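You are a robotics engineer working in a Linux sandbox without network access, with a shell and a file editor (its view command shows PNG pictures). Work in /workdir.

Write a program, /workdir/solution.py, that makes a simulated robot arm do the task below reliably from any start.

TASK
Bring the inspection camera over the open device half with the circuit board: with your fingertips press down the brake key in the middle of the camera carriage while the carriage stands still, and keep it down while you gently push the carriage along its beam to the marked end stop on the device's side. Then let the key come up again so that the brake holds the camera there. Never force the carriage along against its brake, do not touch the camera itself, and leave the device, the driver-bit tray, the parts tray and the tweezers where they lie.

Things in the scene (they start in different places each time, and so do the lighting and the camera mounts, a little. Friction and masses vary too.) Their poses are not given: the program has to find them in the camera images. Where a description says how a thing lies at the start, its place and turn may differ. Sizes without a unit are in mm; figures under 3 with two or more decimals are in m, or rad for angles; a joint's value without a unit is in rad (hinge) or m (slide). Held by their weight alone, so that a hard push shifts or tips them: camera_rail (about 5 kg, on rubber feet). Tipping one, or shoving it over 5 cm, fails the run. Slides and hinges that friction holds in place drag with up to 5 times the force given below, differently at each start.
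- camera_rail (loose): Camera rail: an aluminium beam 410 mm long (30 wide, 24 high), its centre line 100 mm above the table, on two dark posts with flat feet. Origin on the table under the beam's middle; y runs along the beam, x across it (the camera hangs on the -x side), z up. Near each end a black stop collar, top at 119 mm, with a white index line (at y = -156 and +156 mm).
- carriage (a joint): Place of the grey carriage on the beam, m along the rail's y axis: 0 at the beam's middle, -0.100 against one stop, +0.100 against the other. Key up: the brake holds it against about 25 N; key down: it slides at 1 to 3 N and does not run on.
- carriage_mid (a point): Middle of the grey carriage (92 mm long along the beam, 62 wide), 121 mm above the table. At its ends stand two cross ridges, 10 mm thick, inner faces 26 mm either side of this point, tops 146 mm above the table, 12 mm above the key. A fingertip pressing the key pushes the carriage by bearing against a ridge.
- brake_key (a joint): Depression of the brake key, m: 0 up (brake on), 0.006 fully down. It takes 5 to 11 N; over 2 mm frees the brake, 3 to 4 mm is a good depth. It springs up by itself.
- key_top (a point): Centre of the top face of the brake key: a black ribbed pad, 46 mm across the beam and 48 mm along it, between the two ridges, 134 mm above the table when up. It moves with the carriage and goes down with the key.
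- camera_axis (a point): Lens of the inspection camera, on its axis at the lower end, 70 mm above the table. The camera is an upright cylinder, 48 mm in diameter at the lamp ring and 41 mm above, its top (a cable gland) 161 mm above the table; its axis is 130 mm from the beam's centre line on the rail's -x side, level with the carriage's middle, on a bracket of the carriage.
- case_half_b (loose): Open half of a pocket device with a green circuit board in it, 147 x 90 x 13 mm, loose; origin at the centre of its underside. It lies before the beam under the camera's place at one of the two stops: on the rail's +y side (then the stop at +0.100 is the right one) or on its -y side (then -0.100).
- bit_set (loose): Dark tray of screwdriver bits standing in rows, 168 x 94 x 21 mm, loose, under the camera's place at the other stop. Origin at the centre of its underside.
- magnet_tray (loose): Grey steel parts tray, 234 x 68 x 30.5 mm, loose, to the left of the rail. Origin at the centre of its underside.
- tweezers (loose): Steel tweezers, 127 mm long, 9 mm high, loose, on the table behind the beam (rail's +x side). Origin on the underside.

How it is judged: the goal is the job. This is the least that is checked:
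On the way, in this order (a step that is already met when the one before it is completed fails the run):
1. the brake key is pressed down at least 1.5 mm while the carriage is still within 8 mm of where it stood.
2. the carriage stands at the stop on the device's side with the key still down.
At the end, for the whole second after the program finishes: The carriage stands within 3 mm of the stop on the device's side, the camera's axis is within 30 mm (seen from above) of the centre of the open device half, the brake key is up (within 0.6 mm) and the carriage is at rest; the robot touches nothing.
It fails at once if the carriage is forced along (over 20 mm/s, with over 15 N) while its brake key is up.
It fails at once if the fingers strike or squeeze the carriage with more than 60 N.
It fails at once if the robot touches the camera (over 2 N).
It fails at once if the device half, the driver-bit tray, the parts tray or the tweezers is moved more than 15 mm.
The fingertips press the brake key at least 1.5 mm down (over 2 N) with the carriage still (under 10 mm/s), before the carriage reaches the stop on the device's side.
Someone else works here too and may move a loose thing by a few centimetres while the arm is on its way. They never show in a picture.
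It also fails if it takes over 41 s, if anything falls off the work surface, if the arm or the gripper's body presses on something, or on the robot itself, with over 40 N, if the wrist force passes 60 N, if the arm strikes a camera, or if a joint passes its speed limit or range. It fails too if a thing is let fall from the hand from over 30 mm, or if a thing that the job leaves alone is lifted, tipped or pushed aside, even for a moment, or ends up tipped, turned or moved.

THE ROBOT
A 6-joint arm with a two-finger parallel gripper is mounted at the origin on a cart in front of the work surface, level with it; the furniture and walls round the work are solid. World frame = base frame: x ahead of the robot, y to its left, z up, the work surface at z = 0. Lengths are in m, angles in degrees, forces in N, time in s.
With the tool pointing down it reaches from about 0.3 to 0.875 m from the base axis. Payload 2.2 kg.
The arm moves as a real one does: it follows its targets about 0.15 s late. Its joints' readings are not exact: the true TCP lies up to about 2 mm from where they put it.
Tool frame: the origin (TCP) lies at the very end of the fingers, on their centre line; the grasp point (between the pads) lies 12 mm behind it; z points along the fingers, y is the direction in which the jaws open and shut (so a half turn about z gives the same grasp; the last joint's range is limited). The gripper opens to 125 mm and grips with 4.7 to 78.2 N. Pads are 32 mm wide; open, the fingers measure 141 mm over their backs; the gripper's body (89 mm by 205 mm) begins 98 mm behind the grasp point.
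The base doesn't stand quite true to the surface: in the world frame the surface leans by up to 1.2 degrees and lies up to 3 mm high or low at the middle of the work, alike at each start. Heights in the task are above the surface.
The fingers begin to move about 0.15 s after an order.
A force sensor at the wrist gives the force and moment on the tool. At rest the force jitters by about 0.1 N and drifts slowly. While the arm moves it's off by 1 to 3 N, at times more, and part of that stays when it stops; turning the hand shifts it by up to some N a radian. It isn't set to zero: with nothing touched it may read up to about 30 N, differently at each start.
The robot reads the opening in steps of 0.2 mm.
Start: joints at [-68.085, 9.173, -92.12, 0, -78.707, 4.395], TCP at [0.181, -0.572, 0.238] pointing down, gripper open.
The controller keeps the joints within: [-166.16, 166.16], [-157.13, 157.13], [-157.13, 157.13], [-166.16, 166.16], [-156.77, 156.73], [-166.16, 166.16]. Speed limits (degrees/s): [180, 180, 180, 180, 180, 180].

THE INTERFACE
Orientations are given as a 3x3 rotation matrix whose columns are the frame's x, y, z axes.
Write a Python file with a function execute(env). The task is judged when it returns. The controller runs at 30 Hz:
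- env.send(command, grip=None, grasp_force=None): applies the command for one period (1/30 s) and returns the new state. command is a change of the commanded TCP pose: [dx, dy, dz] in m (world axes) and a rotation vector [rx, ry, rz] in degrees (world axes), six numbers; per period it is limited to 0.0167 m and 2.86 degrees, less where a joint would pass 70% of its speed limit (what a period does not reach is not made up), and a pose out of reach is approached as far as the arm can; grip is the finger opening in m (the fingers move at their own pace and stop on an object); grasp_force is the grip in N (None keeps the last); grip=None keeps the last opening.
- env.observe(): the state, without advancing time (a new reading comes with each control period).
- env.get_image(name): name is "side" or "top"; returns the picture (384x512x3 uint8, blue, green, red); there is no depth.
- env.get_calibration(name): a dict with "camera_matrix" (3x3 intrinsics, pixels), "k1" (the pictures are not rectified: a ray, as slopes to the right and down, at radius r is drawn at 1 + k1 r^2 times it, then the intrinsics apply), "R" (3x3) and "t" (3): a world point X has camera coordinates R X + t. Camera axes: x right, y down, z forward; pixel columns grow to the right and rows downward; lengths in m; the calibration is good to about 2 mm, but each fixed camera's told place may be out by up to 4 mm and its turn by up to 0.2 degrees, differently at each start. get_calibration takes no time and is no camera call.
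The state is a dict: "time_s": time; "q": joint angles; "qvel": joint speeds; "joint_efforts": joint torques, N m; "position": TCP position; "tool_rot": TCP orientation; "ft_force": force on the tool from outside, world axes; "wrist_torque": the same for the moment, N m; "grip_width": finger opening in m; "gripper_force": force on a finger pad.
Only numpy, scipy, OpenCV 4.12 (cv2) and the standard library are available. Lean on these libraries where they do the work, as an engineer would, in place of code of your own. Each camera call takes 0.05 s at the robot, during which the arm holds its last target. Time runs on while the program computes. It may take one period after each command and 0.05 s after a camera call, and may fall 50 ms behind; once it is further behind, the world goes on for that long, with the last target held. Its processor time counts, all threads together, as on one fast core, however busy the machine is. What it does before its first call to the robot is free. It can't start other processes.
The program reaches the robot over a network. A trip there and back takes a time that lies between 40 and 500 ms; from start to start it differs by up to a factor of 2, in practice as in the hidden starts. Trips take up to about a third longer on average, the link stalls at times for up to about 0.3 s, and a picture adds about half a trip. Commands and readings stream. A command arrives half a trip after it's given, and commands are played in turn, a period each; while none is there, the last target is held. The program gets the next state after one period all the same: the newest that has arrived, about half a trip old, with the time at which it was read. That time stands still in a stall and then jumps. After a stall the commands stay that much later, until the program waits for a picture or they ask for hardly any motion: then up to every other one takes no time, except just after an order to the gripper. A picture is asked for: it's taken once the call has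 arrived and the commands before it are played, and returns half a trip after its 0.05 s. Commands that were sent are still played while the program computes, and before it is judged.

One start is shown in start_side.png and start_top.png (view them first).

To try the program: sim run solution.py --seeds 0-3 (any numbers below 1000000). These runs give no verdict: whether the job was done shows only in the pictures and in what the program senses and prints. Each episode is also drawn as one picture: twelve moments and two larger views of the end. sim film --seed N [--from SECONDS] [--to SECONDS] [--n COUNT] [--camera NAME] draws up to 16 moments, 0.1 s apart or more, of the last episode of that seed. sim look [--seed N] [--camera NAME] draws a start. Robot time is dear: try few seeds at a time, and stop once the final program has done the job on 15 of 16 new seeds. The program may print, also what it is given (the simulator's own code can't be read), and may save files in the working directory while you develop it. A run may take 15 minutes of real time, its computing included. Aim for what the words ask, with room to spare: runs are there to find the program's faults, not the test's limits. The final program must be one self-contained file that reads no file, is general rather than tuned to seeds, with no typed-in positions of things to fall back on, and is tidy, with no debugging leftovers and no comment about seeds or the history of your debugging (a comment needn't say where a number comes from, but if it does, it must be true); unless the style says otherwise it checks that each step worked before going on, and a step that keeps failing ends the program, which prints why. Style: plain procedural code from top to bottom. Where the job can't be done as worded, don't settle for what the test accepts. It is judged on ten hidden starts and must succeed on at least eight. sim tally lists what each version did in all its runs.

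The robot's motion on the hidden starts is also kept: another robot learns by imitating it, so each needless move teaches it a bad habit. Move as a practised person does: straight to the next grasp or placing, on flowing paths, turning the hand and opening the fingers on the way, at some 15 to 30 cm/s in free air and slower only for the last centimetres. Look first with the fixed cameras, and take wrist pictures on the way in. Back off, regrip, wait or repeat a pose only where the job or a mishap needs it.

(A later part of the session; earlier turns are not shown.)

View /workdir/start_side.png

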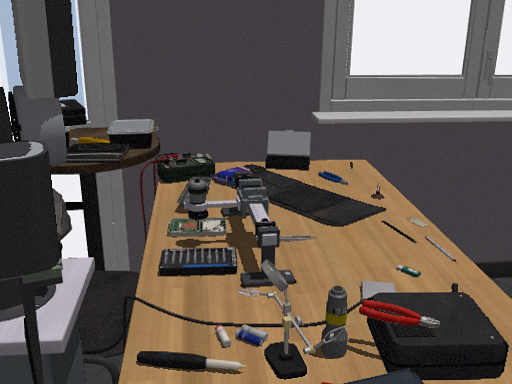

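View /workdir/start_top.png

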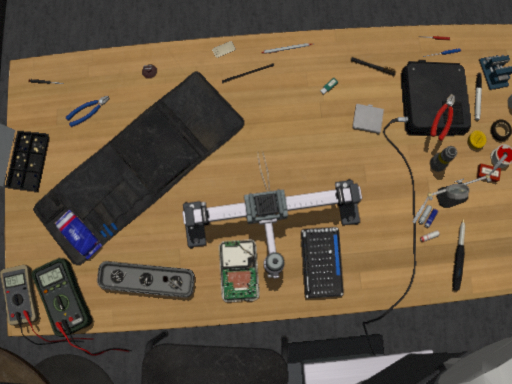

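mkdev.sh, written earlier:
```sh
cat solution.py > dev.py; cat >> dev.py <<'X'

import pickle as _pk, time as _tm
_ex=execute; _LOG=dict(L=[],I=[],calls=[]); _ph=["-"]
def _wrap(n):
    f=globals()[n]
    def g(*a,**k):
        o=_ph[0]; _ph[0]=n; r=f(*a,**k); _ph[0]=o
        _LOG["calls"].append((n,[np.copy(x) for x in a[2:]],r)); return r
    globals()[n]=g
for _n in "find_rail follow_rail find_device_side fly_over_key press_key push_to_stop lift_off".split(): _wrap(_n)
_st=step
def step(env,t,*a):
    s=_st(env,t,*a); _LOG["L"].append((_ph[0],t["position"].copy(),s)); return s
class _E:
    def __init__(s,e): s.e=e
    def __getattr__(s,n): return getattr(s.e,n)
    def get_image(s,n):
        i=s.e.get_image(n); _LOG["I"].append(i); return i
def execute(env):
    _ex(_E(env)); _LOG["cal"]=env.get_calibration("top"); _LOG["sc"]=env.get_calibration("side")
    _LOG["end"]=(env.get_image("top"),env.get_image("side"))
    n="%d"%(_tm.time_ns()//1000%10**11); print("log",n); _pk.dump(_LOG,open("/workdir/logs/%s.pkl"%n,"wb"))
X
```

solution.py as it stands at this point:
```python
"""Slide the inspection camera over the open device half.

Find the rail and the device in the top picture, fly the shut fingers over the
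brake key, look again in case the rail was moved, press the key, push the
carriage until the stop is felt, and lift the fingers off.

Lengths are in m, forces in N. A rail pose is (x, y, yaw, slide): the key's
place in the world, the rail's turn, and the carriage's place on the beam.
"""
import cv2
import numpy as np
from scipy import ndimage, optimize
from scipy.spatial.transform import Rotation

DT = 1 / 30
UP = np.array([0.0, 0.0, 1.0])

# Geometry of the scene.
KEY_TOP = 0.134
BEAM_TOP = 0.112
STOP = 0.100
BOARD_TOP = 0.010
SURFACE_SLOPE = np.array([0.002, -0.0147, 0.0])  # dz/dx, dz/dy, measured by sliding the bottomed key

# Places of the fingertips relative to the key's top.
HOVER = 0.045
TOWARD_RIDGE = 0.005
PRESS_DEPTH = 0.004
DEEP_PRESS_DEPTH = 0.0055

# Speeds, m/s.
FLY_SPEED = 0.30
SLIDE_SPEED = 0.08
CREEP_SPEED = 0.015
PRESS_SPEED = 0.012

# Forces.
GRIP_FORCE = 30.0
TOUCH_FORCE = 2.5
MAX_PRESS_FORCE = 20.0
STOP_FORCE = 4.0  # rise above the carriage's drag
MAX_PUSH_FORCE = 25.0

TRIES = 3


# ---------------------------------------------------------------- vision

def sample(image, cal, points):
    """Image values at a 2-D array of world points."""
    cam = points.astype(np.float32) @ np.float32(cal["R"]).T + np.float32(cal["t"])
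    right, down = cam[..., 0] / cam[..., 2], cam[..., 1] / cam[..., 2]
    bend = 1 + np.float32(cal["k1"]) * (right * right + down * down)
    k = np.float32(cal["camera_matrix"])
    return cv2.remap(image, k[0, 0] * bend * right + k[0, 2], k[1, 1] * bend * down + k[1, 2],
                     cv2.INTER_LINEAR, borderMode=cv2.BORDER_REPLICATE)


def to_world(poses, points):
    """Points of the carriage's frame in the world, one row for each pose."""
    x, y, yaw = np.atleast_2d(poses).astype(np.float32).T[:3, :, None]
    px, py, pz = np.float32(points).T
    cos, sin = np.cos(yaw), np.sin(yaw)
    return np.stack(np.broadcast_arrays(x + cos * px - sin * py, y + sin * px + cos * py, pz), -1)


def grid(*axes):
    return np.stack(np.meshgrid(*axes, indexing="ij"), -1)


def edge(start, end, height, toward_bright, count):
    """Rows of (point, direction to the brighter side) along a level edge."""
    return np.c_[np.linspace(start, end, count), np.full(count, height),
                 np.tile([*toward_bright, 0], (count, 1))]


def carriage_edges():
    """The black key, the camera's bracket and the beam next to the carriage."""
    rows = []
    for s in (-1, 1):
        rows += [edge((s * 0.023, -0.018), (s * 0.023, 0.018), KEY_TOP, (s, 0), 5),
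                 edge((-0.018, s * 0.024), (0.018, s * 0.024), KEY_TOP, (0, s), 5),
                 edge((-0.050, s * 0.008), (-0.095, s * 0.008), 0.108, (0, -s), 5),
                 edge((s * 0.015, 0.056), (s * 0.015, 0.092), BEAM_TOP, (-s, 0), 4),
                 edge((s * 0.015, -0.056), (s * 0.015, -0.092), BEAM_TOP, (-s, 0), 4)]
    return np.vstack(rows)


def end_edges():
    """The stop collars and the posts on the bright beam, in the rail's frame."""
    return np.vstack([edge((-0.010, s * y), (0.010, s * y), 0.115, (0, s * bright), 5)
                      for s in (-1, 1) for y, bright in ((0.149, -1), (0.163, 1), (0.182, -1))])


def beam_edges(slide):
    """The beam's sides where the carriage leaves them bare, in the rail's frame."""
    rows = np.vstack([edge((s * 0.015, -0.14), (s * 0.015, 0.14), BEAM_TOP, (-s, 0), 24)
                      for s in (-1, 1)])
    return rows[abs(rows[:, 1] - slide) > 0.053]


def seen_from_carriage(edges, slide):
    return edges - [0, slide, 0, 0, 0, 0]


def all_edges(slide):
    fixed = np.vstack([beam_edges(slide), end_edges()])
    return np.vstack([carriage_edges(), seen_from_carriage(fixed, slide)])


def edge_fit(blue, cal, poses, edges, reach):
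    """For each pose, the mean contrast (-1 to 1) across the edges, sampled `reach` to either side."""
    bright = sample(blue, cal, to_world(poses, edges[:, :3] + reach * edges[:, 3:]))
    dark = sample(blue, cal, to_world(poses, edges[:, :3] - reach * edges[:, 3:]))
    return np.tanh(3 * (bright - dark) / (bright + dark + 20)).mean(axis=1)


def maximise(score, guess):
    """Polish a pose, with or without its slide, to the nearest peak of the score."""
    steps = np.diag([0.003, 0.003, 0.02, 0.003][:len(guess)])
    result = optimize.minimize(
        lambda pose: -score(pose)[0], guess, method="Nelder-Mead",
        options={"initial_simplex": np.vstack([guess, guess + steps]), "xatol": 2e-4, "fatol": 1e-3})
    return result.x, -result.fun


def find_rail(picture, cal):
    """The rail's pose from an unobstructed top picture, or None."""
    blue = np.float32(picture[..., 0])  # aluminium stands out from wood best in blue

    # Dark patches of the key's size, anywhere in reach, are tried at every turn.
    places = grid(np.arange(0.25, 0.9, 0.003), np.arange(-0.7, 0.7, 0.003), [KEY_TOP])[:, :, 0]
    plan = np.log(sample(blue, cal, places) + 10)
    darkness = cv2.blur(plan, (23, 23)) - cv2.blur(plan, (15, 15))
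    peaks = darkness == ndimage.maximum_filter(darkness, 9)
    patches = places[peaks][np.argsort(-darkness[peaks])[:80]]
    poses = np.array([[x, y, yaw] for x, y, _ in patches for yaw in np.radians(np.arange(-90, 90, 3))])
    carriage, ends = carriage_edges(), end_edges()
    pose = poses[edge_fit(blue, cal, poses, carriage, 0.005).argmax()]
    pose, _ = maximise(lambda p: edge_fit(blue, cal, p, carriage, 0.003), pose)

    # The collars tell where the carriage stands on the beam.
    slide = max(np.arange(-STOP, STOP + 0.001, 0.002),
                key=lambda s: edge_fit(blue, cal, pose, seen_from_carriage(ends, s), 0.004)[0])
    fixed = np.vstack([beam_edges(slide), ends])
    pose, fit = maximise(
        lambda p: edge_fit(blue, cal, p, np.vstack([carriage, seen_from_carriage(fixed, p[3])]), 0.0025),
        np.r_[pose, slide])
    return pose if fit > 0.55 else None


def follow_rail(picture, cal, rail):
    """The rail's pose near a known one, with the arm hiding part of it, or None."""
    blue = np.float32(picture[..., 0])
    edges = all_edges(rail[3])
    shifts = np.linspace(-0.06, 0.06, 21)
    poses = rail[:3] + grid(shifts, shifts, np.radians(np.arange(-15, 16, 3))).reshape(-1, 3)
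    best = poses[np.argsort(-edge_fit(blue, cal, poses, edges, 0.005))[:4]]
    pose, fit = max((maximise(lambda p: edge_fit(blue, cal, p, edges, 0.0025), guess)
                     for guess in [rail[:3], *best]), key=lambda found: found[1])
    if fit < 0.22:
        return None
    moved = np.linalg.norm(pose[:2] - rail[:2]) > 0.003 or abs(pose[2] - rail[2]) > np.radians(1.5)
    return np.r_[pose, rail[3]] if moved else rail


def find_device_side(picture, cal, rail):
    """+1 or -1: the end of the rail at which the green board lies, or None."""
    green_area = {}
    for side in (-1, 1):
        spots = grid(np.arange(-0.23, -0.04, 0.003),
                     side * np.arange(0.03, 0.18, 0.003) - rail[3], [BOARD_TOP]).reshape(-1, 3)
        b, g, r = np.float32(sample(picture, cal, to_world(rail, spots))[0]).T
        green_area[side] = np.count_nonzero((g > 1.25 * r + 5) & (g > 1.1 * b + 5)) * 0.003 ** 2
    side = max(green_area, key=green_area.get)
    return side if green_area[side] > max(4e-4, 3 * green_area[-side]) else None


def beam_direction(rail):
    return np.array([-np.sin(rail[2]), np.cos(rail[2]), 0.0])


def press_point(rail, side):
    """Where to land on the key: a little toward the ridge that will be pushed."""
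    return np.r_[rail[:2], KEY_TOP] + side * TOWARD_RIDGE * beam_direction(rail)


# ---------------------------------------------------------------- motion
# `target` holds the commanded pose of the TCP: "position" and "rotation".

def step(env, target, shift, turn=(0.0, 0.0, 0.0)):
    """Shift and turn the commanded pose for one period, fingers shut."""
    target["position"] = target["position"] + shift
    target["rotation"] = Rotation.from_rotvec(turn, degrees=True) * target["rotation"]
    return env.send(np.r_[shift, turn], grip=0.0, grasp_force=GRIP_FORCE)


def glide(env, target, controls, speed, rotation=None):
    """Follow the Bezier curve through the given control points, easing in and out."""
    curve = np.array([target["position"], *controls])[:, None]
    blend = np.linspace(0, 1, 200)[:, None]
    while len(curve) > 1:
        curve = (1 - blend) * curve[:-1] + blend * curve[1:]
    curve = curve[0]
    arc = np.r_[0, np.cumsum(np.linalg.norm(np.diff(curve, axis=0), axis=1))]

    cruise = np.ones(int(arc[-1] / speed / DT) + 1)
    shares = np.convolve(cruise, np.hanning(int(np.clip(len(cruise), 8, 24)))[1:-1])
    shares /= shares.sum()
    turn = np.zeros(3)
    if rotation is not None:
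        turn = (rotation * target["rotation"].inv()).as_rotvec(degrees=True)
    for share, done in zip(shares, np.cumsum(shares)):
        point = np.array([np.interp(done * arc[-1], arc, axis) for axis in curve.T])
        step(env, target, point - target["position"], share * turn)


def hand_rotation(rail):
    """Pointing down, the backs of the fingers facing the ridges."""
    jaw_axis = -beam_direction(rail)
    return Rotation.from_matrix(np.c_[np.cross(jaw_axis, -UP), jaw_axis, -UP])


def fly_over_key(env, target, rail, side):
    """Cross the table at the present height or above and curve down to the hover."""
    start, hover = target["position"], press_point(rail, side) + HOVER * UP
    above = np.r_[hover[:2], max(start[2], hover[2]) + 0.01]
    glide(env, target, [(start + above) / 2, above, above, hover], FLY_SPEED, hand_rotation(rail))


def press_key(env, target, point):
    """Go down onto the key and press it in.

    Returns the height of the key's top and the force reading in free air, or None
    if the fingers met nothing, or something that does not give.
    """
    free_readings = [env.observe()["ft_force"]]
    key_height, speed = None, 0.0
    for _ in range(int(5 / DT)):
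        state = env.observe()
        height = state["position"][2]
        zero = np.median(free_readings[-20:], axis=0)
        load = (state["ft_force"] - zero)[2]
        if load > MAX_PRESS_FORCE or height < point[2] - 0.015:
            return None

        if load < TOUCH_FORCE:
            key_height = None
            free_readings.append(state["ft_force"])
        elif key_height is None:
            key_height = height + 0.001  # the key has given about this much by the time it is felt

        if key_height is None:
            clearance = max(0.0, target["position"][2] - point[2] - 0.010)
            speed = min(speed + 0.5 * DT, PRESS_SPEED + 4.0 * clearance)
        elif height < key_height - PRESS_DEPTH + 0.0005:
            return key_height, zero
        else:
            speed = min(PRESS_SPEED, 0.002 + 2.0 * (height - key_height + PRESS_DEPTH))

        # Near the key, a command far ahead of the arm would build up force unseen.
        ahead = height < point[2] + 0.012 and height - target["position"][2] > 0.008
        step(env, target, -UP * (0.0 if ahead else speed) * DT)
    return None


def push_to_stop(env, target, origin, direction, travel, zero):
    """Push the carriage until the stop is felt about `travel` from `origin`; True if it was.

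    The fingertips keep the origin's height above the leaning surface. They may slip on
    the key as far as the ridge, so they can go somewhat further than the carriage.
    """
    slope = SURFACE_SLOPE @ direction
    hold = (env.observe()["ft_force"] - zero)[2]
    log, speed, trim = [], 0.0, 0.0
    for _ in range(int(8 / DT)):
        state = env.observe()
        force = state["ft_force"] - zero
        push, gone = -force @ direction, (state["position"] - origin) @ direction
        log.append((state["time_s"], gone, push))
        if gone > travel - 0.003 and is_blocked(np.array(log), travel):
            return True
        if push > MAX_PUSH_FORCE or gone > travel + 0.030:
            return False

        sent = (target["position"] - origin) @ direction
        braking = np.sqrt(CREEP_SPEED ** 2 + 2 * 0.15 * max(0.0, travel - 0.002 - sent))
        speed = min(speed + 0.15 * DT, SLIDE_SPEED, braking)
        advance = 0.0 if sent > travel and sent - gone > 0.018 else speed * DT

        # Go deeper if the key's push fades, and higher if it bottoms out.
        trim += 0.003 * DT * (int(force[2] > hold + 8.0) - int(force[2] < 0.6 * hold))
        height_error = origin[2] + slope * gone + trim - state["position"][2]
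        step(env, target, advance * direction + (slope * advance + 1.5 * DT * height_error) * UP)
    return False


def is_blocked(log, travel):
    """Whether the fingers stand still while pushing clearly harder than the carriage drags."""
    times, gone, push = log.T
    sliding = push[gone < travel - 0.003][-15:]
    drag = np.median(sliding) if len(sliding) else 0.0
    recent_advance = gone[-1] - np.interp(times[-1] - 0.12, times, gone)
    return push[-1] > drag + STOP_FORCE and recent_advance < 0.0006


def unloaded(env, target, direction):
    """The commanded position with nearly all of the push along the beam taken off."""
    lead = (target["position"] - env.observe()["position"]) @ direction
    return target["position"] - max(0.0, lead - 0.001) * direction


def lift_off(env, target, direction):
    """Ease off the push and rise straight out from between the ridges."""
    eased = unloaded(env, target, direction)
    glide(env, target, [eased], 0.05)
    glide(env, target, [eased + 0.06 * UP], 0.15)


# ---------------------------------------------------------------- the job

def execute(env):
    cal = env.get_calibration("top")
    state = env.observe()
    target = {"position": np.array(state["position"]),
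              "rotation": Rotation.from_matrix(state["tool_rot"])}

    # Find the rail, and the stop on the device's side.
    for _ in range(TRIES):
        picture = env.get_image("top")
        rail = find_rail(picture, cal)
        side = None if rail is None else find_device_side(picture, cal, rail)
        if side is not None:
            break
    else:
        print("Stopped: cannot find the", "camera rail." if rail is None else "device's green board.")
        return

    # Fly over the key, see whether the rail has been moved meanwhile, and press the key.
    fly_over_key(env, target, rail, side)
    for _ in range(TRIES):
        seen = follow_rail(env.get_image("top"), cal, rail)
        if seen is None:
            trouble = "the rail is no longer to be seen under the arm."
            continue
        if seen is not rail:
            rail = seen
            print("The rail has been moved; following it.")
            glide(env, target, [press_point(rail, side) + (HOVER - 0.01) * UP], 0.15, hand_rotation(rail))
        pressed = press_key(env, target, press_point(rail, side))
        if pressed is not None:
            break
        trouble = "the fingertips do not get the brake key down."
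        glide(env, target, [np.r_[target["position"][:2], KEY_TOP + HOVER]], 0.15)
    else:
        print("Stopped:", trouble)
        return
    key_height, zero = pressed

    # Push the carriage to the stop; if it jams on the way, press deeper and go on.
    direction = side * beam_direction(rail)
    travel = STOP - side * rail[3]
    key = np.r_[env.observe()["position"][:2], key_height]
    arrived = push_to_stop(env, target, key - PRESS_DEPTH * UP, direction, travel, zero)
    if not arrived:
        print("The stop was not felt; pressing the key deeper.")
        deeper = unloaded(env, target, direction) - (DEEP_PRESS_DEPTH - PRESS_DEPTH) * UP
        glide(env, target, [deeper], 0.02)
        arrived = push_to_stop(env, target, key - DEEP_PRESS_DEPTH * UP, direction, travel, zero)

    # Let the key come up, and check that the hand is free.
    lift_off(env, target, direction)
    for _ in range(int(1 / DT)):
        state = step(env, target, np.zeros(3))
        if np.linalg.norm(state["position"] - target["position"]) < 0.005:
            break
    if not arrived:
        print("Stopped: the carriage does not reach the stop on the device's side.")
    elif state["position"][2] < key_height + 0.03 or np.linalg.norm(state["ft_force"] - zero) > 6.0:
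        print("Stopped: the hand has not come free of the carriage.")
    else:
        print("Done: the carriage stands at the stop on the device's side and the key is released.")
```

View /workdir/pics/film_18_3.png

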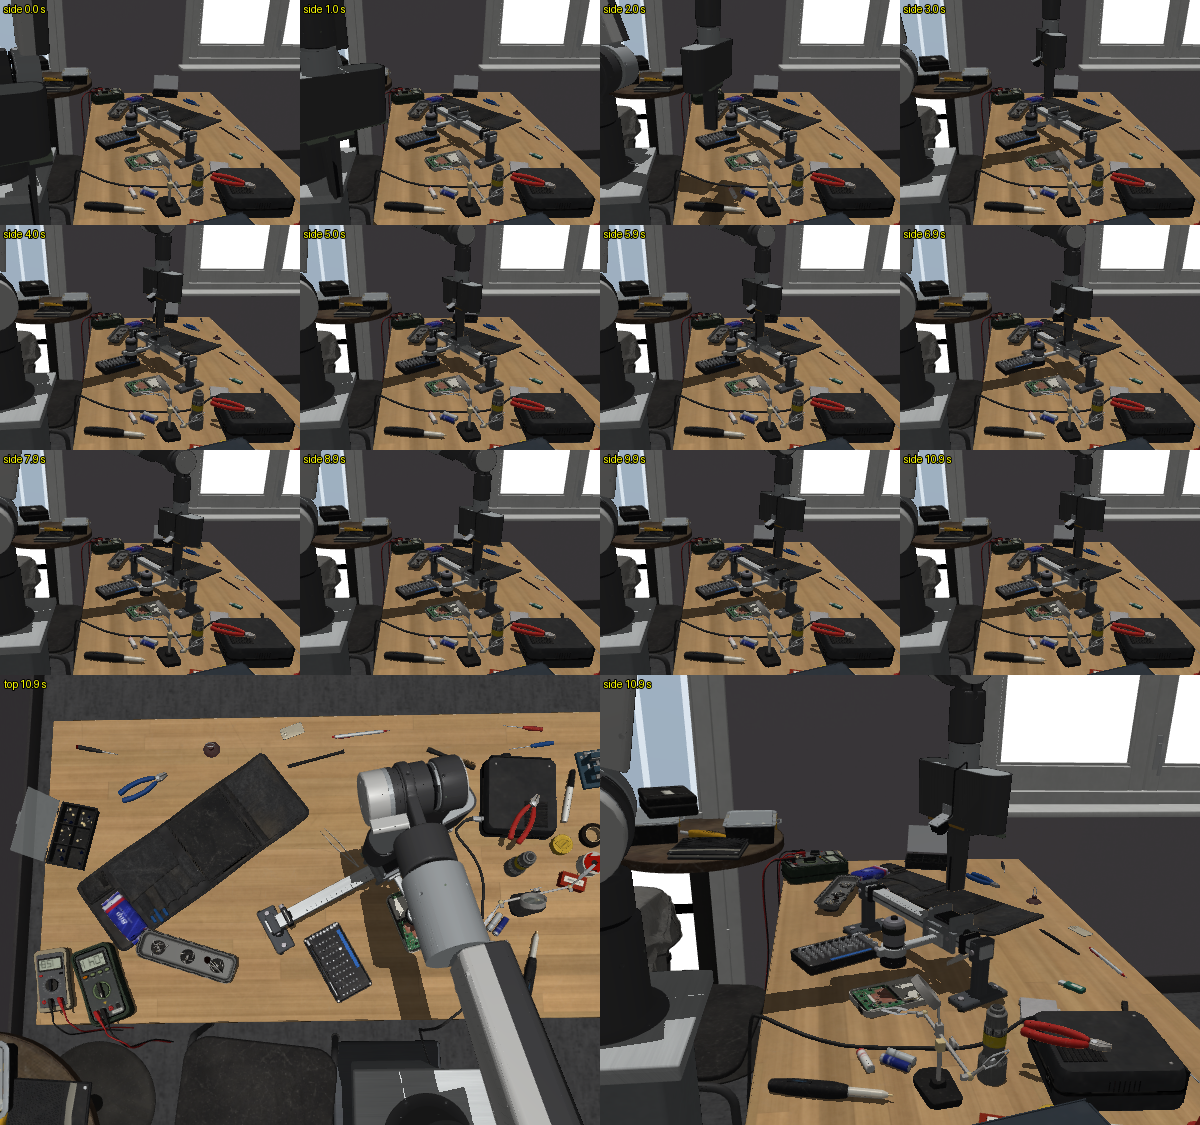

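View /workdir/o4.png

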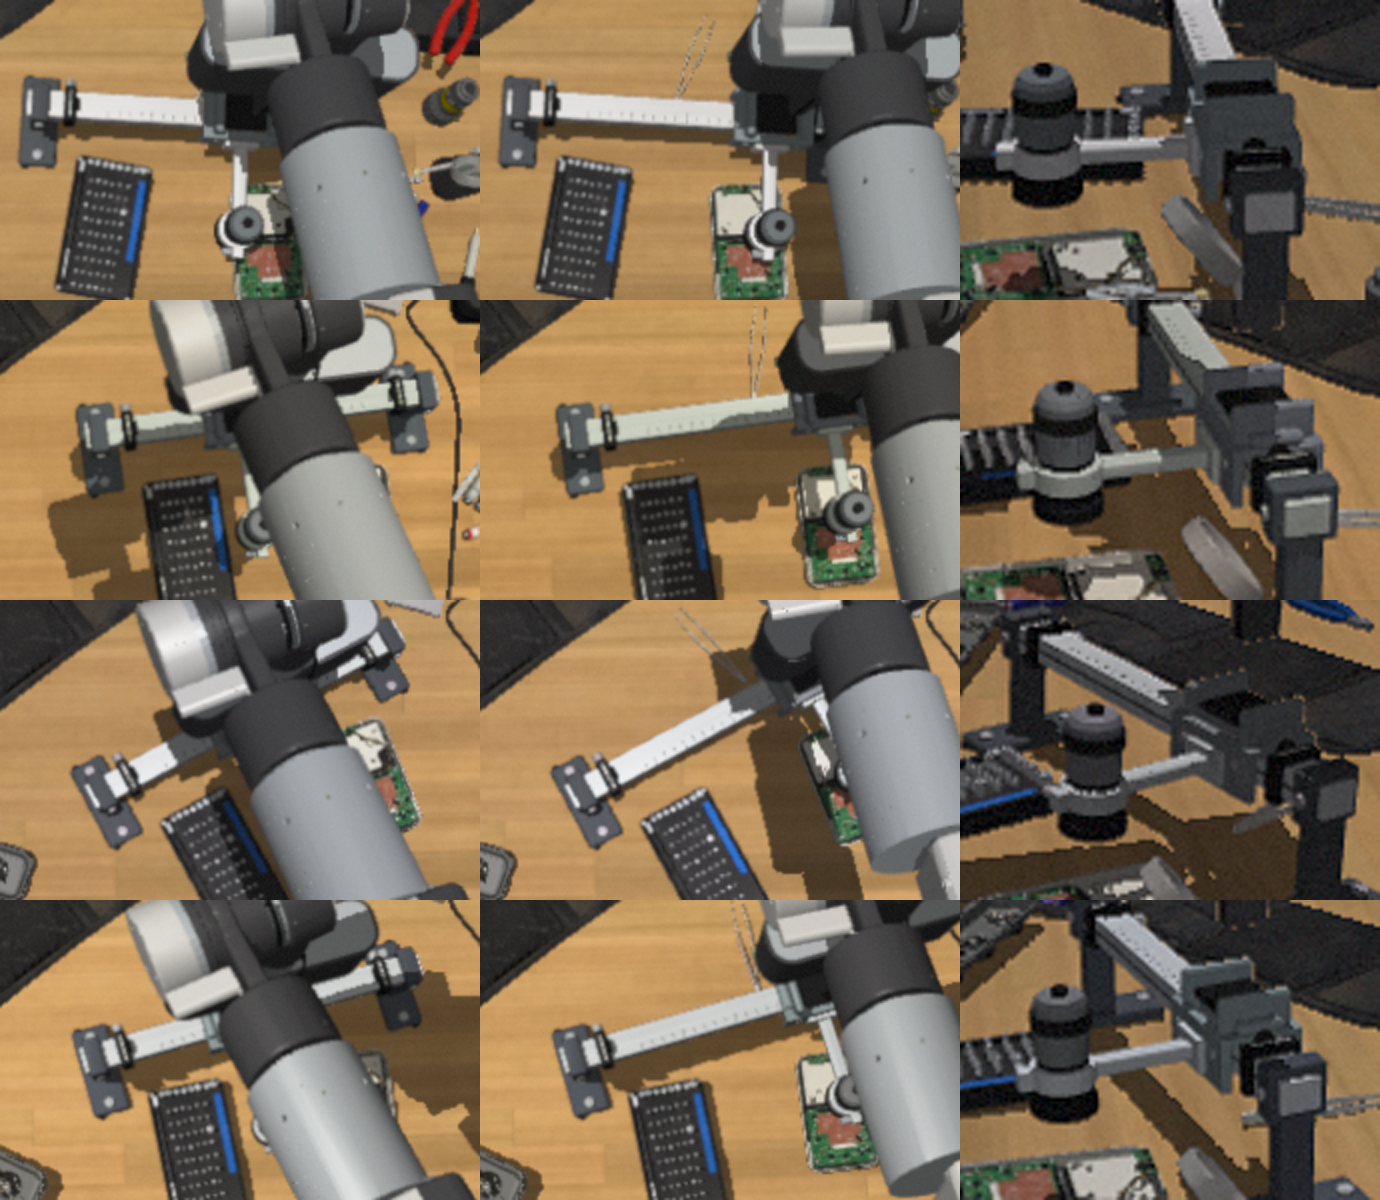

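```bash
cd /workdir; python3 - <<'E'
s=open("solution.py").read()
s=s.replace("SLIDE_SPEED = 0.08","SLIDE_SPEED = 0.06")
s=s.replace("height + 0.001  # the key","height + 0.0005  # the key")
s=s.replace("gone > travel - 0.003 and","gone > travel - TRAVEL_TOLERANCE and").replace("push[gone < travel - 0.003]","push[gone < travel - TRAVEL_TOLERANCE]")
s=s.replace("TRIES = 3\n","TRAVEL_TOLERANCE = 0.006  # how much earlier than seen the stop may be felt\nTRIES = 3\n")
open("solution.py","w").write(s)
E
sh mkdev.sh; sim run dev.py --seeds 4-11 | grep -v -e drawn -e printed; python3 an.py 8
cat > t2.py <<'E'
import solution as S,pickle,glob,numpy as np
np.set_printoptions(suppress=True,precision=1)
rng=np.random.default_rng(0)
for f in sorted(glob.glob("logs/*")):
    d=pickle.load(open(f,'rb')); r=d["calls"][0][2]; im=d["I"][1]; blue=np.float32(im[...,0]); E=S.all_edges(r[3])
    p,fit=S.maximise(lambda p:S.edge_fit(blue,d["cal"],p,E,.0025),r[:3])
    errs=[]
    for k in range(20):
        q=S.follow_rail(im,d["cal"],r+np.r_[rng.uniform(-1,1,3)*[.045,.045,.2],0]); errs.append([999]*3 if q is None else abs(q-r)[:3]*[1e3,1e3,57])
    errs=np.array(errs); print(f[-9:-4],"fit %.2f"%fit,(p-r[:3])*[1e3,1e3,57],"bad",(errs[:,:2].max(1)>4).sum(),errs.max(0))
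E
python3 t2.py
```

View /workdir/o.png

```text
seed 4: ran (12.14 s)
  peaks (forces smoothed over 0.04 s; joint_speed as a share of its limit): {'wrist_N': 15.36, 'joint_speed': 0.22}
    Done: the carriage stands at the stop on the device's side and the key is released.
    log 26028264671
seed 5: ran (12.07 s)
  peaks (forces smoothed over 0.04 s; joint_speed as a share of its limit): {'wrist_N': 14.65, 'joint_speed': 0.25}
    Done: the carriage stands at the stop on the device's side and the key is released.
    log 26029742751
seed 6: ran (10.72 s, 0.05 s of it while the program computed)
  peaks (forces smoothed over 0.04 s; joint_speed as a share of its limit): {'wrist_N': 14.05, 'joint_speed': 0.24}
    Done: the carriage stands at the stop on the device's side and the key is released.
    log 26028372911
seed 7: ran (10.86 s, 0.05 s of it while the program computed)
  peaks (forces smoothed over 0.04 s; joint_speed as a share of its limit): {'wrist_N': 13.77, 'joint_speed': 0.21}
    Done: the carriage stands at the stop on the device's side and the key is released.
    log 26028690172
seed 8: ran (12.15 s, 0.06 s of it while the program computed)
  peaks (forces smoothed over 0.04 s; joint_speed as a share of its limit): {'wrist_N': 14.74, 'joint_speed': 0.24}
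    Done: the carriage stands at the stop on the device's side and the key is released.
    log 26049457923
seed 9: ran (11.8 s)
  peaks (forces smoothed over 0.04 s; joint_speed as a share of its limit): {'wrist_N': 14.1, 'joint_speed': 0.23}
    Done: the carriage stands at the stop on the device's side and the key is released.
    log 26048865192
seed 10: ran (11.92 s)
  peaks (forces smoothed over 0.04 s; joint_speed as a share of its limit): {'wrist_N': 17.44, 'joint_speed': 0.21}
    Done: the carriage stands at the stop on the device's side and the key is released.
    log 26046753430
seed 11: ran (11.45 s)
  peaks (forces smoothed over 0.04 s; joint_speed as a share of its limit): {'wrist_N': 14.98, 'joint_speed': 0.21}
    Done: the carriage stands at the stop on the device's side and the key is released.
    log 26048133658
8 run
64671 key [573.3 180.8] yaw -4 moved [0. 0. 0.] h-plane 5.7 T 127 over -0.4 dep 3.8..5.9 Fz 9.8..15.3 drag 2.9 pk 10.1 back 0.0 lat 4.2 True t 10.5
72911 key [528.6 212.3] yaw 28 moved [0. 0. 0.] h-plane 5.7 T 57 over 1.1 dep 3.7..5.0 Fz 10.0..11.6 drag 3.2 pk 9.1 back 0.1 lat 3.3 True t 9.2
90172 key [584.   73.7] yaw -18 moved [0. 0. 0.] h-plane 5.9 T 95 over 0.7 dep 3.7..5.0 Fz 9.9..11.4 drag 4.0 pk 8.6 back 0.2 lat 4.0 True t 9.3
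42751 key [523.6 271.9] yaw 21 moved [0. 0. 0.] h-plane 5.9 T 128 over 0.4 dep 3.6..5.1 Fz 9.4..11.3 drag 3.4 pk 10.5 back 0.0 lat 4.6 True t 10.5
53430 key [603.  112.6] yaw 1 moved [0. 0. 0.] h-plane 5.7 T 123 over 0.4 dep 4.0..5.8 Fz 9.6..16.8 drag 3.5 pk 12.2 back 0.0 lat 4.5 True t 10.3
33658 key [574.3  67.8] yaw 5 moved [0. 0. 0.] h-plane 5.8 T 118 over 2.2 dep 3.8..5.9 Fz 9.5..12.1 drag 2.1 pk 11.1 back 0.0 lat 3.3 True t 9.8
65192 key [544. 202.] yaw 5 moved [0. 0. 0.] h-plane 5.6 T 133 over 0.7 dep 3.7..5.4 Fz 9.6..11.1 drag 1.6 pk 9.3 back -0.1 lat 3.4 True t 10.2
57923 key [523.7 201.2] yaw 10 moved [0. 0. 0.] h-plane 5.6 T 127 over 0.9 dep 3.6..5.5 Fz 9.5..12.0 drag 3.8 pk 10.4 back 0.0 lat 3.1 True t 10.5
95418 fit 0.50 [1.2 0.3 0.6] bad 0 [1.6 0.4 0.7]
66454 fit 0.43 [-1.   0.2 -0.4] bad 0 [1.1 0.3 0.5]
25955 fit 0.37 [0.9 0.6 0.8] bad 0 [0.9 0.7 0.9]
24656 fit 0.47 [-1. -0.  0.] bad 0 [1.1 0.2 0.1]
64671 fit 0.46 [-0.2  0.2 -0. ] bad 0 [0.4 0.2 0.1]
72911 fit 0.28 [-1.8 -1.   0.5] bad 4 [10.3  5.1  0.7]
90172 fit 0.41 [-1.   0.3 -0.6] bad 0 [1.  0.4 0.6]
42751 fit 0.42 [0.4 0.2 0. ] bad 0 [0.6 0.2 0.1]
53430 fit 0.49 [-0.  0. -0.] bad 0 [0.2 0.1 0.1]
33658 fit 0.53 [-1.9 -0.3 -1. ] bad 0 [1.9 0.4 1. ]
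65192 fit 0.44 [0.8 0.1 0.4] bad 0 [1.  0.2 0.5]
57923 fit 0.46 [-1.5 -0.1 -0.7] bad 0 [1.7 0.1 0.8]
```

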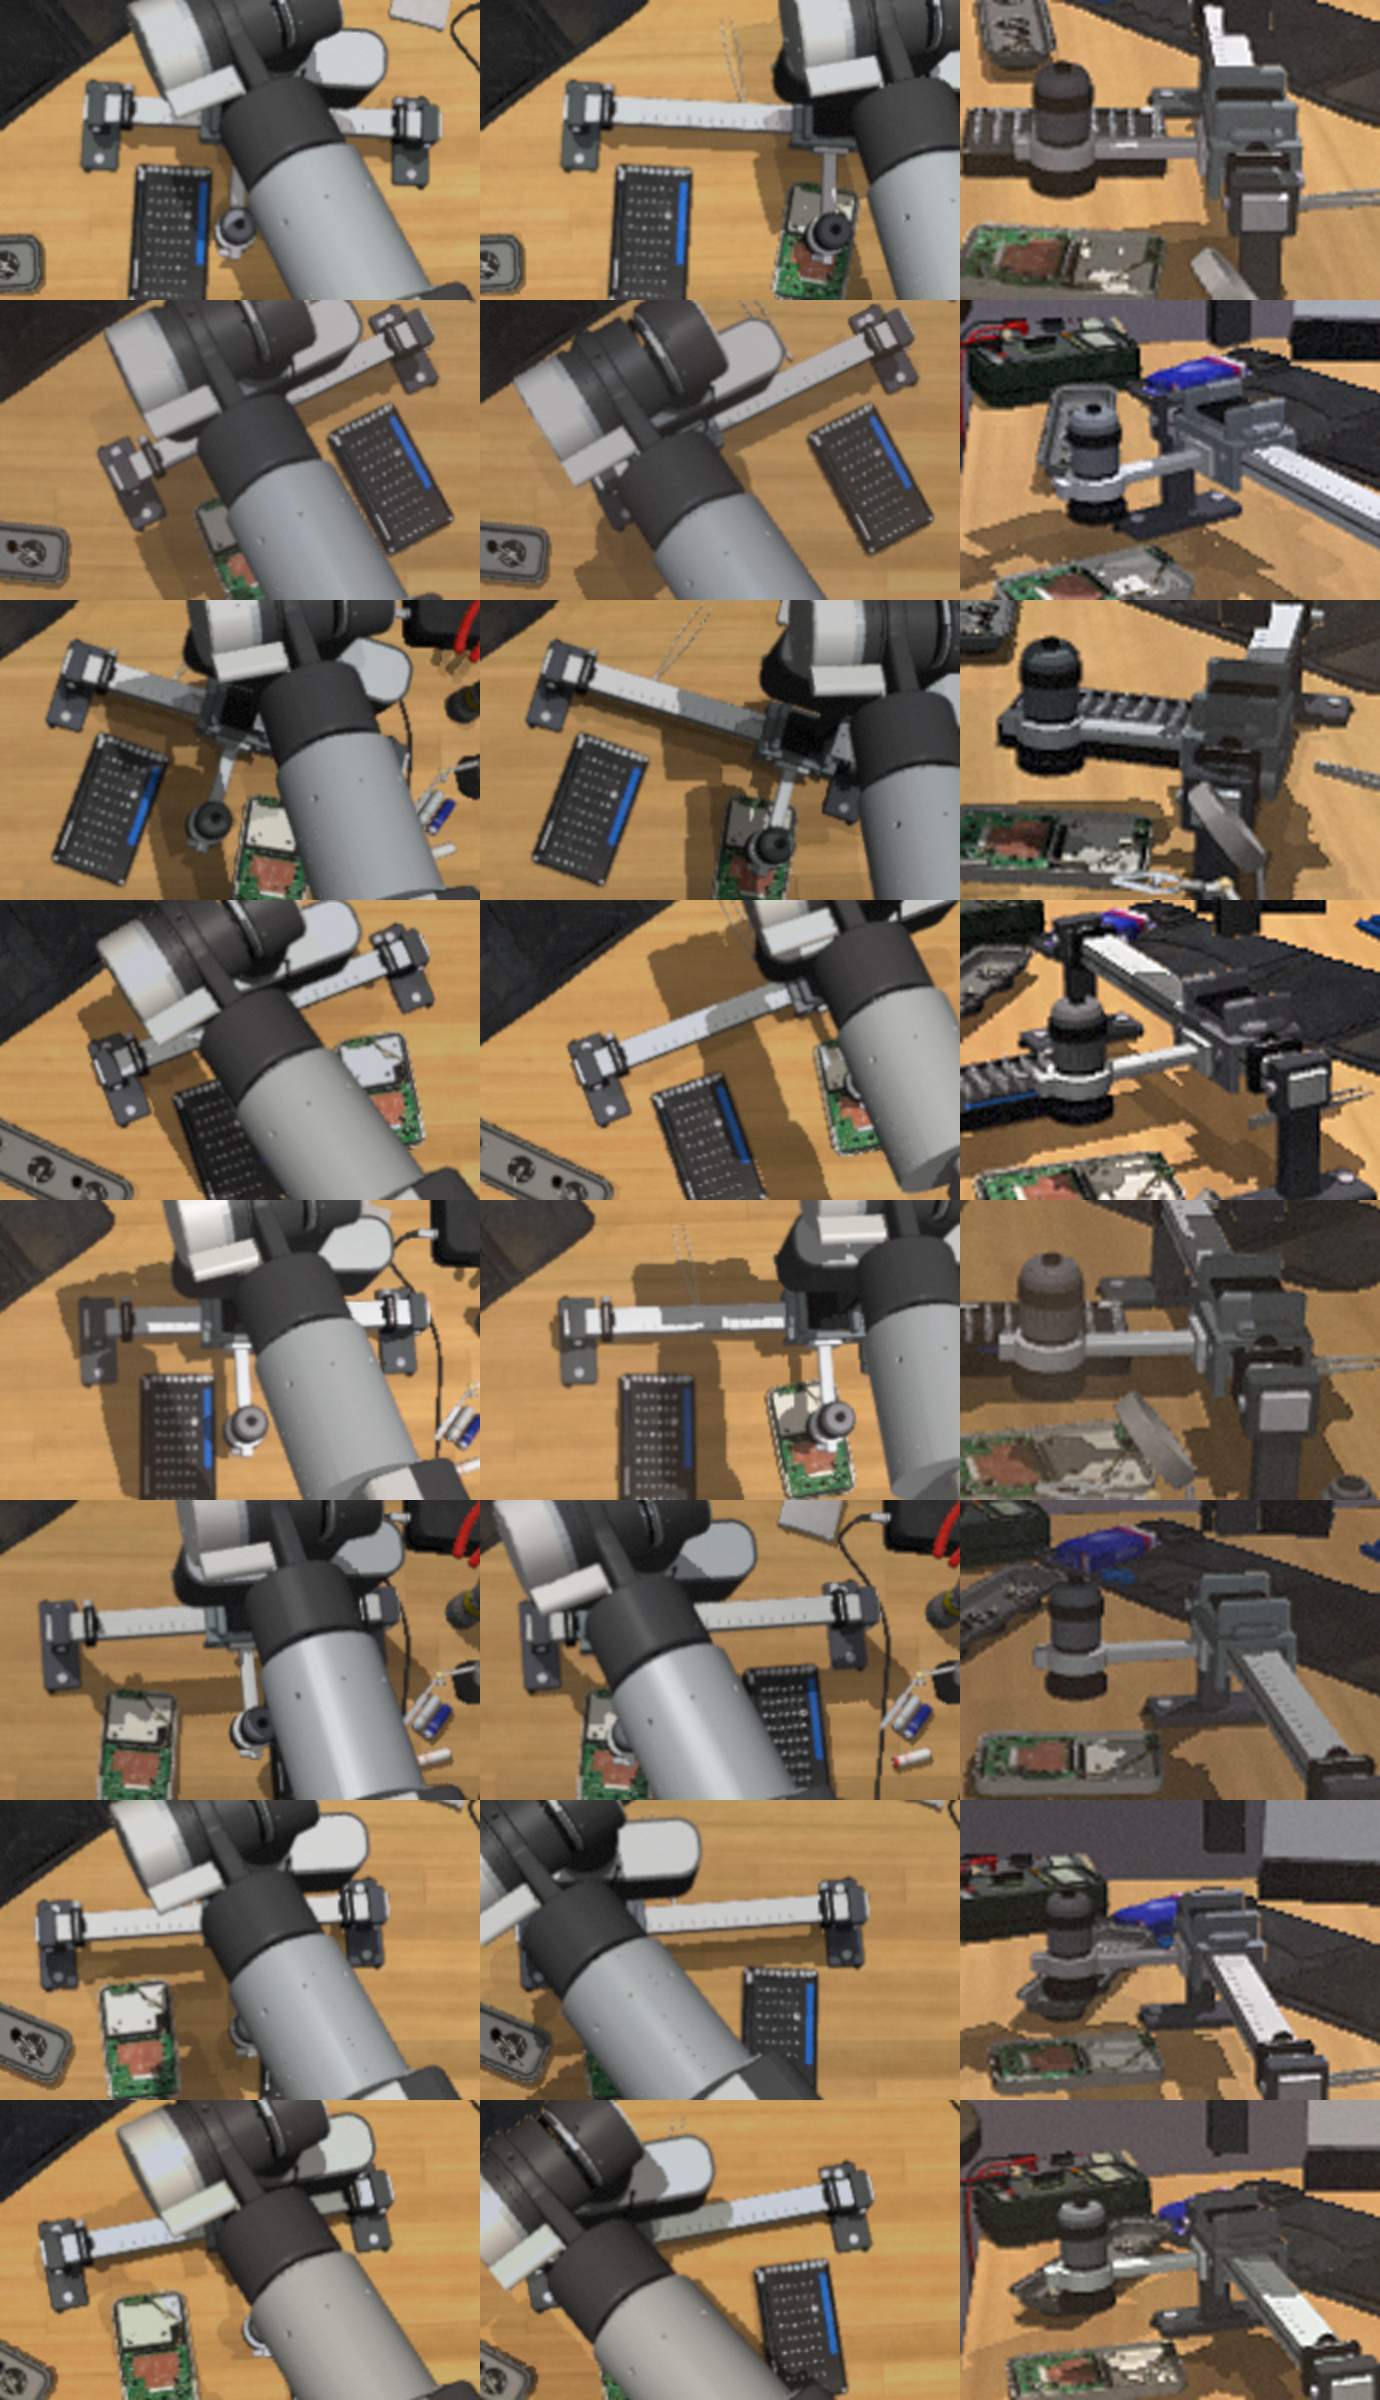

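```bash
cd /workdir; python3 - <<'E'
s=open("solution.py").read()
a=s.index("def all_edges"); b=s.index("def edge_fit")
s=s[:a]+s[b:]
s=s.replace('''def beam_edges(slide):
    """The beam's sides where the carriage leaves them bare, in the rail's frame."""''','''def beam_edges(slide, gap):
    """The beam's sides further than `gap` from the carriage's middle, in the rail's frame."""''')
s=s.replace("slide) > 0.053]","slide) > gap]").replace("[beam_edges(slide), ends]","[beam_edges(slide, 0.053), ends]")
s=s.replace("    edges = all_edges(rail[3])\n","    # The arm covers the carriage, so only the outer parts count, the ends twice.\n    edges = seen_from_carriage(np.vstack([beam_edges(rail[3], 0.08), end_edges(), end_edges()]), rail[3])\n")
s=s.replace("PRESS_DEPTH = 0.004\n","PRESS_DEPTH = 0.0035\n").replace("DEEP_PRESS_DEPTH = 0.0055","DEEP_PRESS_DEPTH = 0.005")
open("solution.py","w").write(s)
E
sed -i 's/E=S.all_edges(r\[3\])/E=S.seen_from_carriage(np.vstack([S.beam_edges(r[3],.08),S.end_edges(),S.end_edges()]),r[3])/' t2.py
cat >> t2.py <<'E'
    far=[S.maximise(lambda p:S.edge_fit(blue,d["cal"],p,E,.0025),r[:3]+np.r_[rng.uniform(-1,1,3)*[.07,.07,.25]]) for _ in range(60)]
    print("    best wrong %.2f"%max(f for p,f in far if np.linalg.norm(p[:2]-r[:2])>.008))
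E
python3 t2.py
cat > t3.py <<'E'
import pickle,glob,numpy as np,cv2,sys
T=[]
for f in sorted(glob.glob("logs/*"))[-int(sys.argv[1]):]:
    d=pickle.load(open(f,'rb')); a=d["I"][0][...,2]; b=d["end"][0][...,2]
    T.append(cv2.resize(np.dstack([b,b,a])[110:340,70:400],None,fx=1.4,fy=1.4))
cv2.imwrite("o.png",np.vstack([np.hstack(T[i:i+4]) for i in range(0,len(T),4)]))
E
python3 t3.py 12
```

View /workdir/o.png

```text
95418 fit 0.48 [ 2.6 -0.   1.2] bad 4 [4.4 0.2 1.9]
    best wrong 0.31
66454 fit 0.66 [-0.1 -0.  -0.1] bad 0 [0.6 0.1 0.3]
    best wrong 0.35
25955 fit 0.62 [0.9 0.8 0.3] bad 0 [1.1 0.4 0.7]
    best wrong 0.37
24656 fit 0.73 [-0.3  0.  -0.1] bad 0 [0.4 0.1 0.2]
    best wrong 0.38
64671 fit 0.73 [0. 0. 0.] bad 0 [0.3 0.1 0.1]
    best wrong 0.39
72911 fit 0.62 [-1.1 -0.6  0.3] bad 0 [1.1 0.6 0.3]
    best wrong 0.29
90172 fit 0.41 [-0.5  0.1 -0.2] bad 16 [20.5  5.1  8.4]
    best wrong 0.40
42751 fit 0.67 [-0.3 -0.4  0. ] bad 0 [0.5 0.4 0.1]
    best wrong 0.34
53430 fit 0.68 [ 0.5 -0.1  0. ] bad 0 [0.6 0.1 0.1]
    best wrong 0.29
33658 fit 0.62 [-1.3 -0.2 -0.6] bad 0 [1.7 0.3 0.6]
    best wrong 0.36
65192 fit 0.76 [0.7 0.1 0.3] bad 0 [0.9 0.1 0.4]
    best wrong 0.40
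57923 fit 0.80 [-1.6 -0.1 -0.7] bad 0 [1.8 0.2 0.8]
    best wrong 0.43
```

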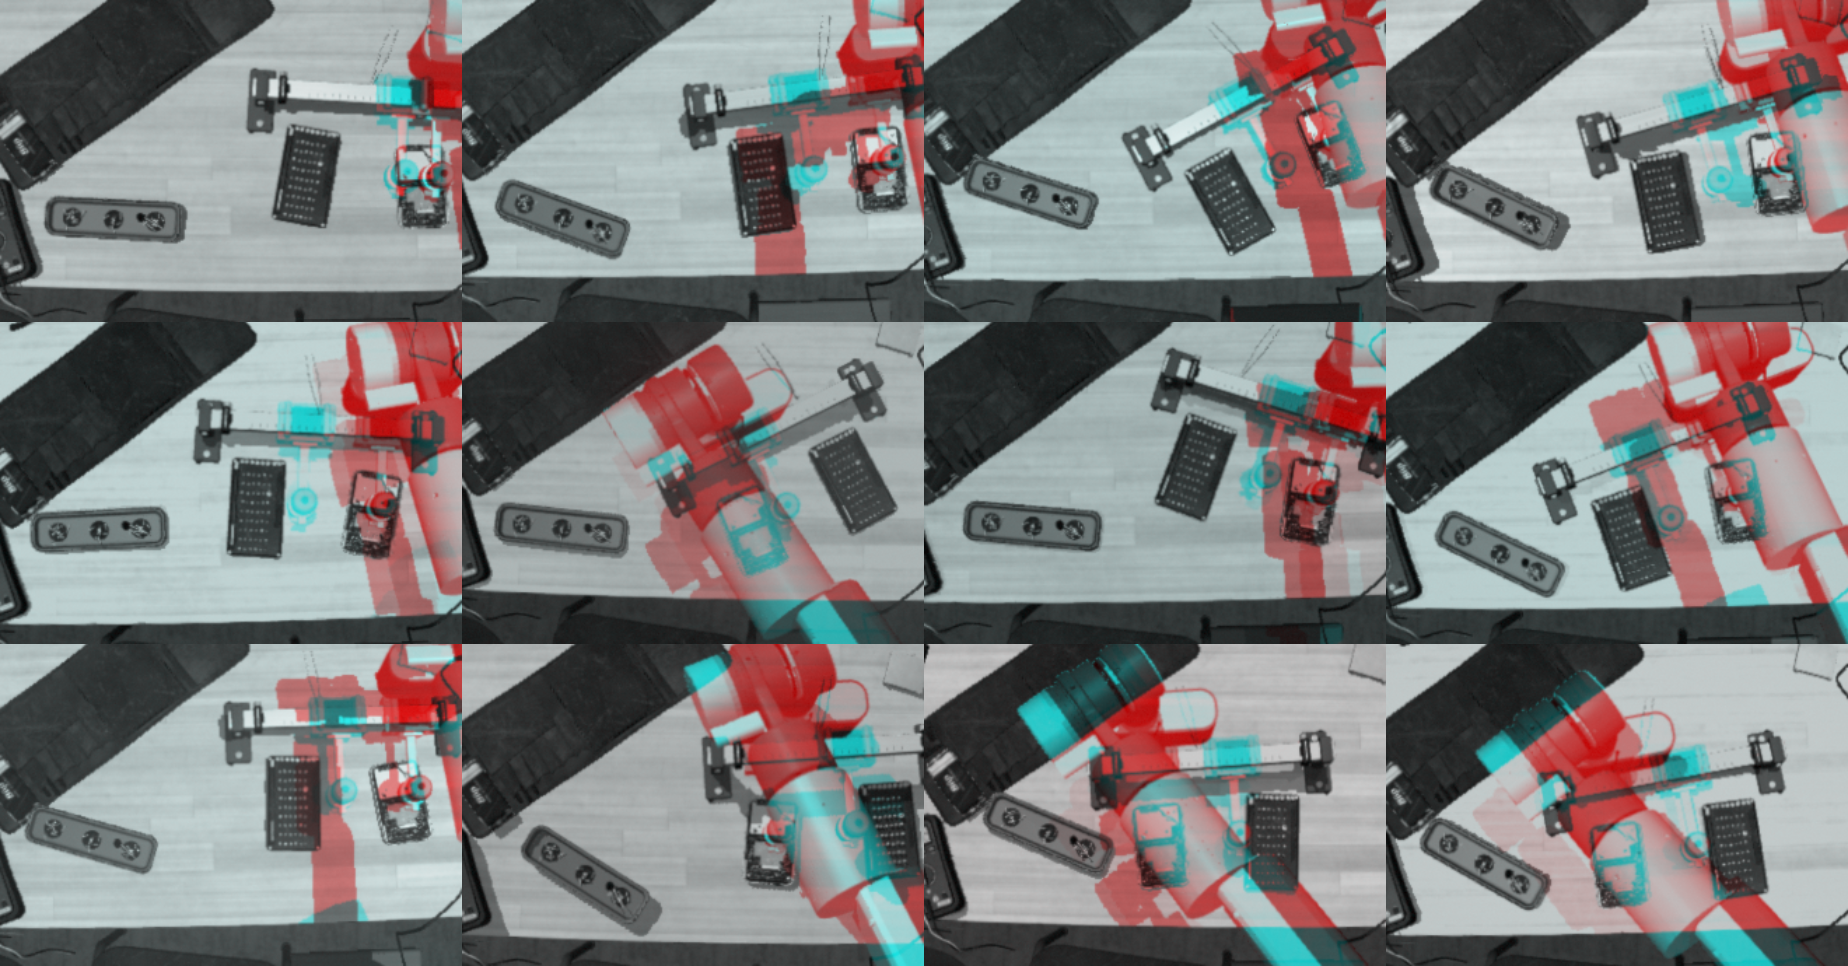

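```bash
cd /workdir; python3 - <<'E'
s=open("solution.py").read()
s=s.replace('''def beam_edges(slide, gap):
    """The beam's sides further than `gap` from the carriage's middle, in the rail's frame."""''','''def beam_edges(slide):
    """The beam's sides where the carriage leaves them bare, in the rail's frame."""''')
s=s.replace("slide) > gap]","slide) > 0.053]").replace("[beam_edges(slide, 0.053), ends]","[beam_edges(slide), ends]")
a=s.index("    # The arm covers the carriage"); b=s.index("    shifts =")
s=s[:a]+'''    fixed = np.vstack([beam_edges(rail[3]), end_edges(), end_edges()])  # least hidden, the ends count twice
    edges = np.vstack([carriage_edges(), seen_from_carriage(fixed, rail[3])])
'''+s[b:]
a=s.index("    moved = np.linalg"); b=s.index("    return np.r_[pose, rail[3]] if moved")
s=s[:a]+"    moved = fit > edge_fit(blue, cal, rail, edges, 0.0025)[0] + 0.08\n"+s[b:]
s=s.replace("fit < 0.22","fit < 0.25")
s=s.replace('''or None."""
    blue = np.float32(picture[..., 0])
    fixed''','''or None.

    The known pose itself is returned unless another one fits clearly better.
    """
    blue = np.float32(picture[..., 0])
    fixed''')
open("solution.py","w").write(s)
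E
sed -i 's/E=S.seen_from_carriage(np.vstack(\[S.beam_edges(r\[3\],.08),S.end_edges(),S.end_edges()\]),r\[3\])/E=np.vstack([S.carriage_edges(),S.seen_from_carriage(np.vstack([S.beam_edges(r[3]),S.end_edges(),S.end_edges()]),r[3])])/' t2.py
echo '    print("    gain %.3f"%(fit-S.edge_fit(blue,d["cal"],r,E,.0025)[0]), S.follow_rail(im,d["cal"],r) is r)' >> t2.py
python3 t2.py | paste - - -
```

```text
95418 fit 0.47 [0.  0.1 0. ] bad 0 [2.3 0.2 1.2]	    best wrong 0.25	    gain 0.001 True
66454 fit 0.50 [-1.   0.1 -0.4] bad 0 [1.  0.1 0.5]	    best wrong 0.22	    gain 0.009 True
25955 fit 0.43 [0.7 0.5 0.6] bad 0 [0.9 0.7 0.6]	    best wrong 0.21	    gain 0.009 True
24656 fit 0.53 [-1.  -0.1  0.1] bad 0 [1.1 0.2 0.1]	    best wrong 0.33	    gain 0.012 True
64671 fit 0.52 [-0.1  0.1 -0. ] bad 0 [0.3 0.1 0.1]	    best wrong 0.27	    gain 0.001 True
72911 fit 0.38 [-1.5 -0.8  0.4] bad 0 [1.8 1.  0.5]	    best wrong 0.20	    gain 0.010 True
90172 fit 0.42 [-0.9  0.3 -0.5] bad 0 [1.  0.4 0.5]	    best wrong 0.28	    gain 0.006 True
42751 fit 0.49 [ 0.2 -0.1 -0. ] bad 0 [0.7 0.2 0.2]	    best wrong 0.26	    gain 0.001 True
53430 fit 0.55 [-0.  0.  0.] bad 0 [0.3 0.1 0.2]	    best wrong 0.23	    gain 0.000 True
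33658 fit 0.56 [-1.6 -0.3 -0.7] bad 0 [1.7 0.3 0.8]	    best wrong 0.29	    gain 0.007 True
65192 fit 0.52 [1.  0.1 0.4] bad 0 [0.9 0.1 0.5]	    best wrong 0.28	    gain 0.004 True
57923 fit 0.54 [-1.7 -0.2 -0.8] bad 0 [1.8 0.2 0.8]	    best wrong 0.29	    gain 0.020 True
```

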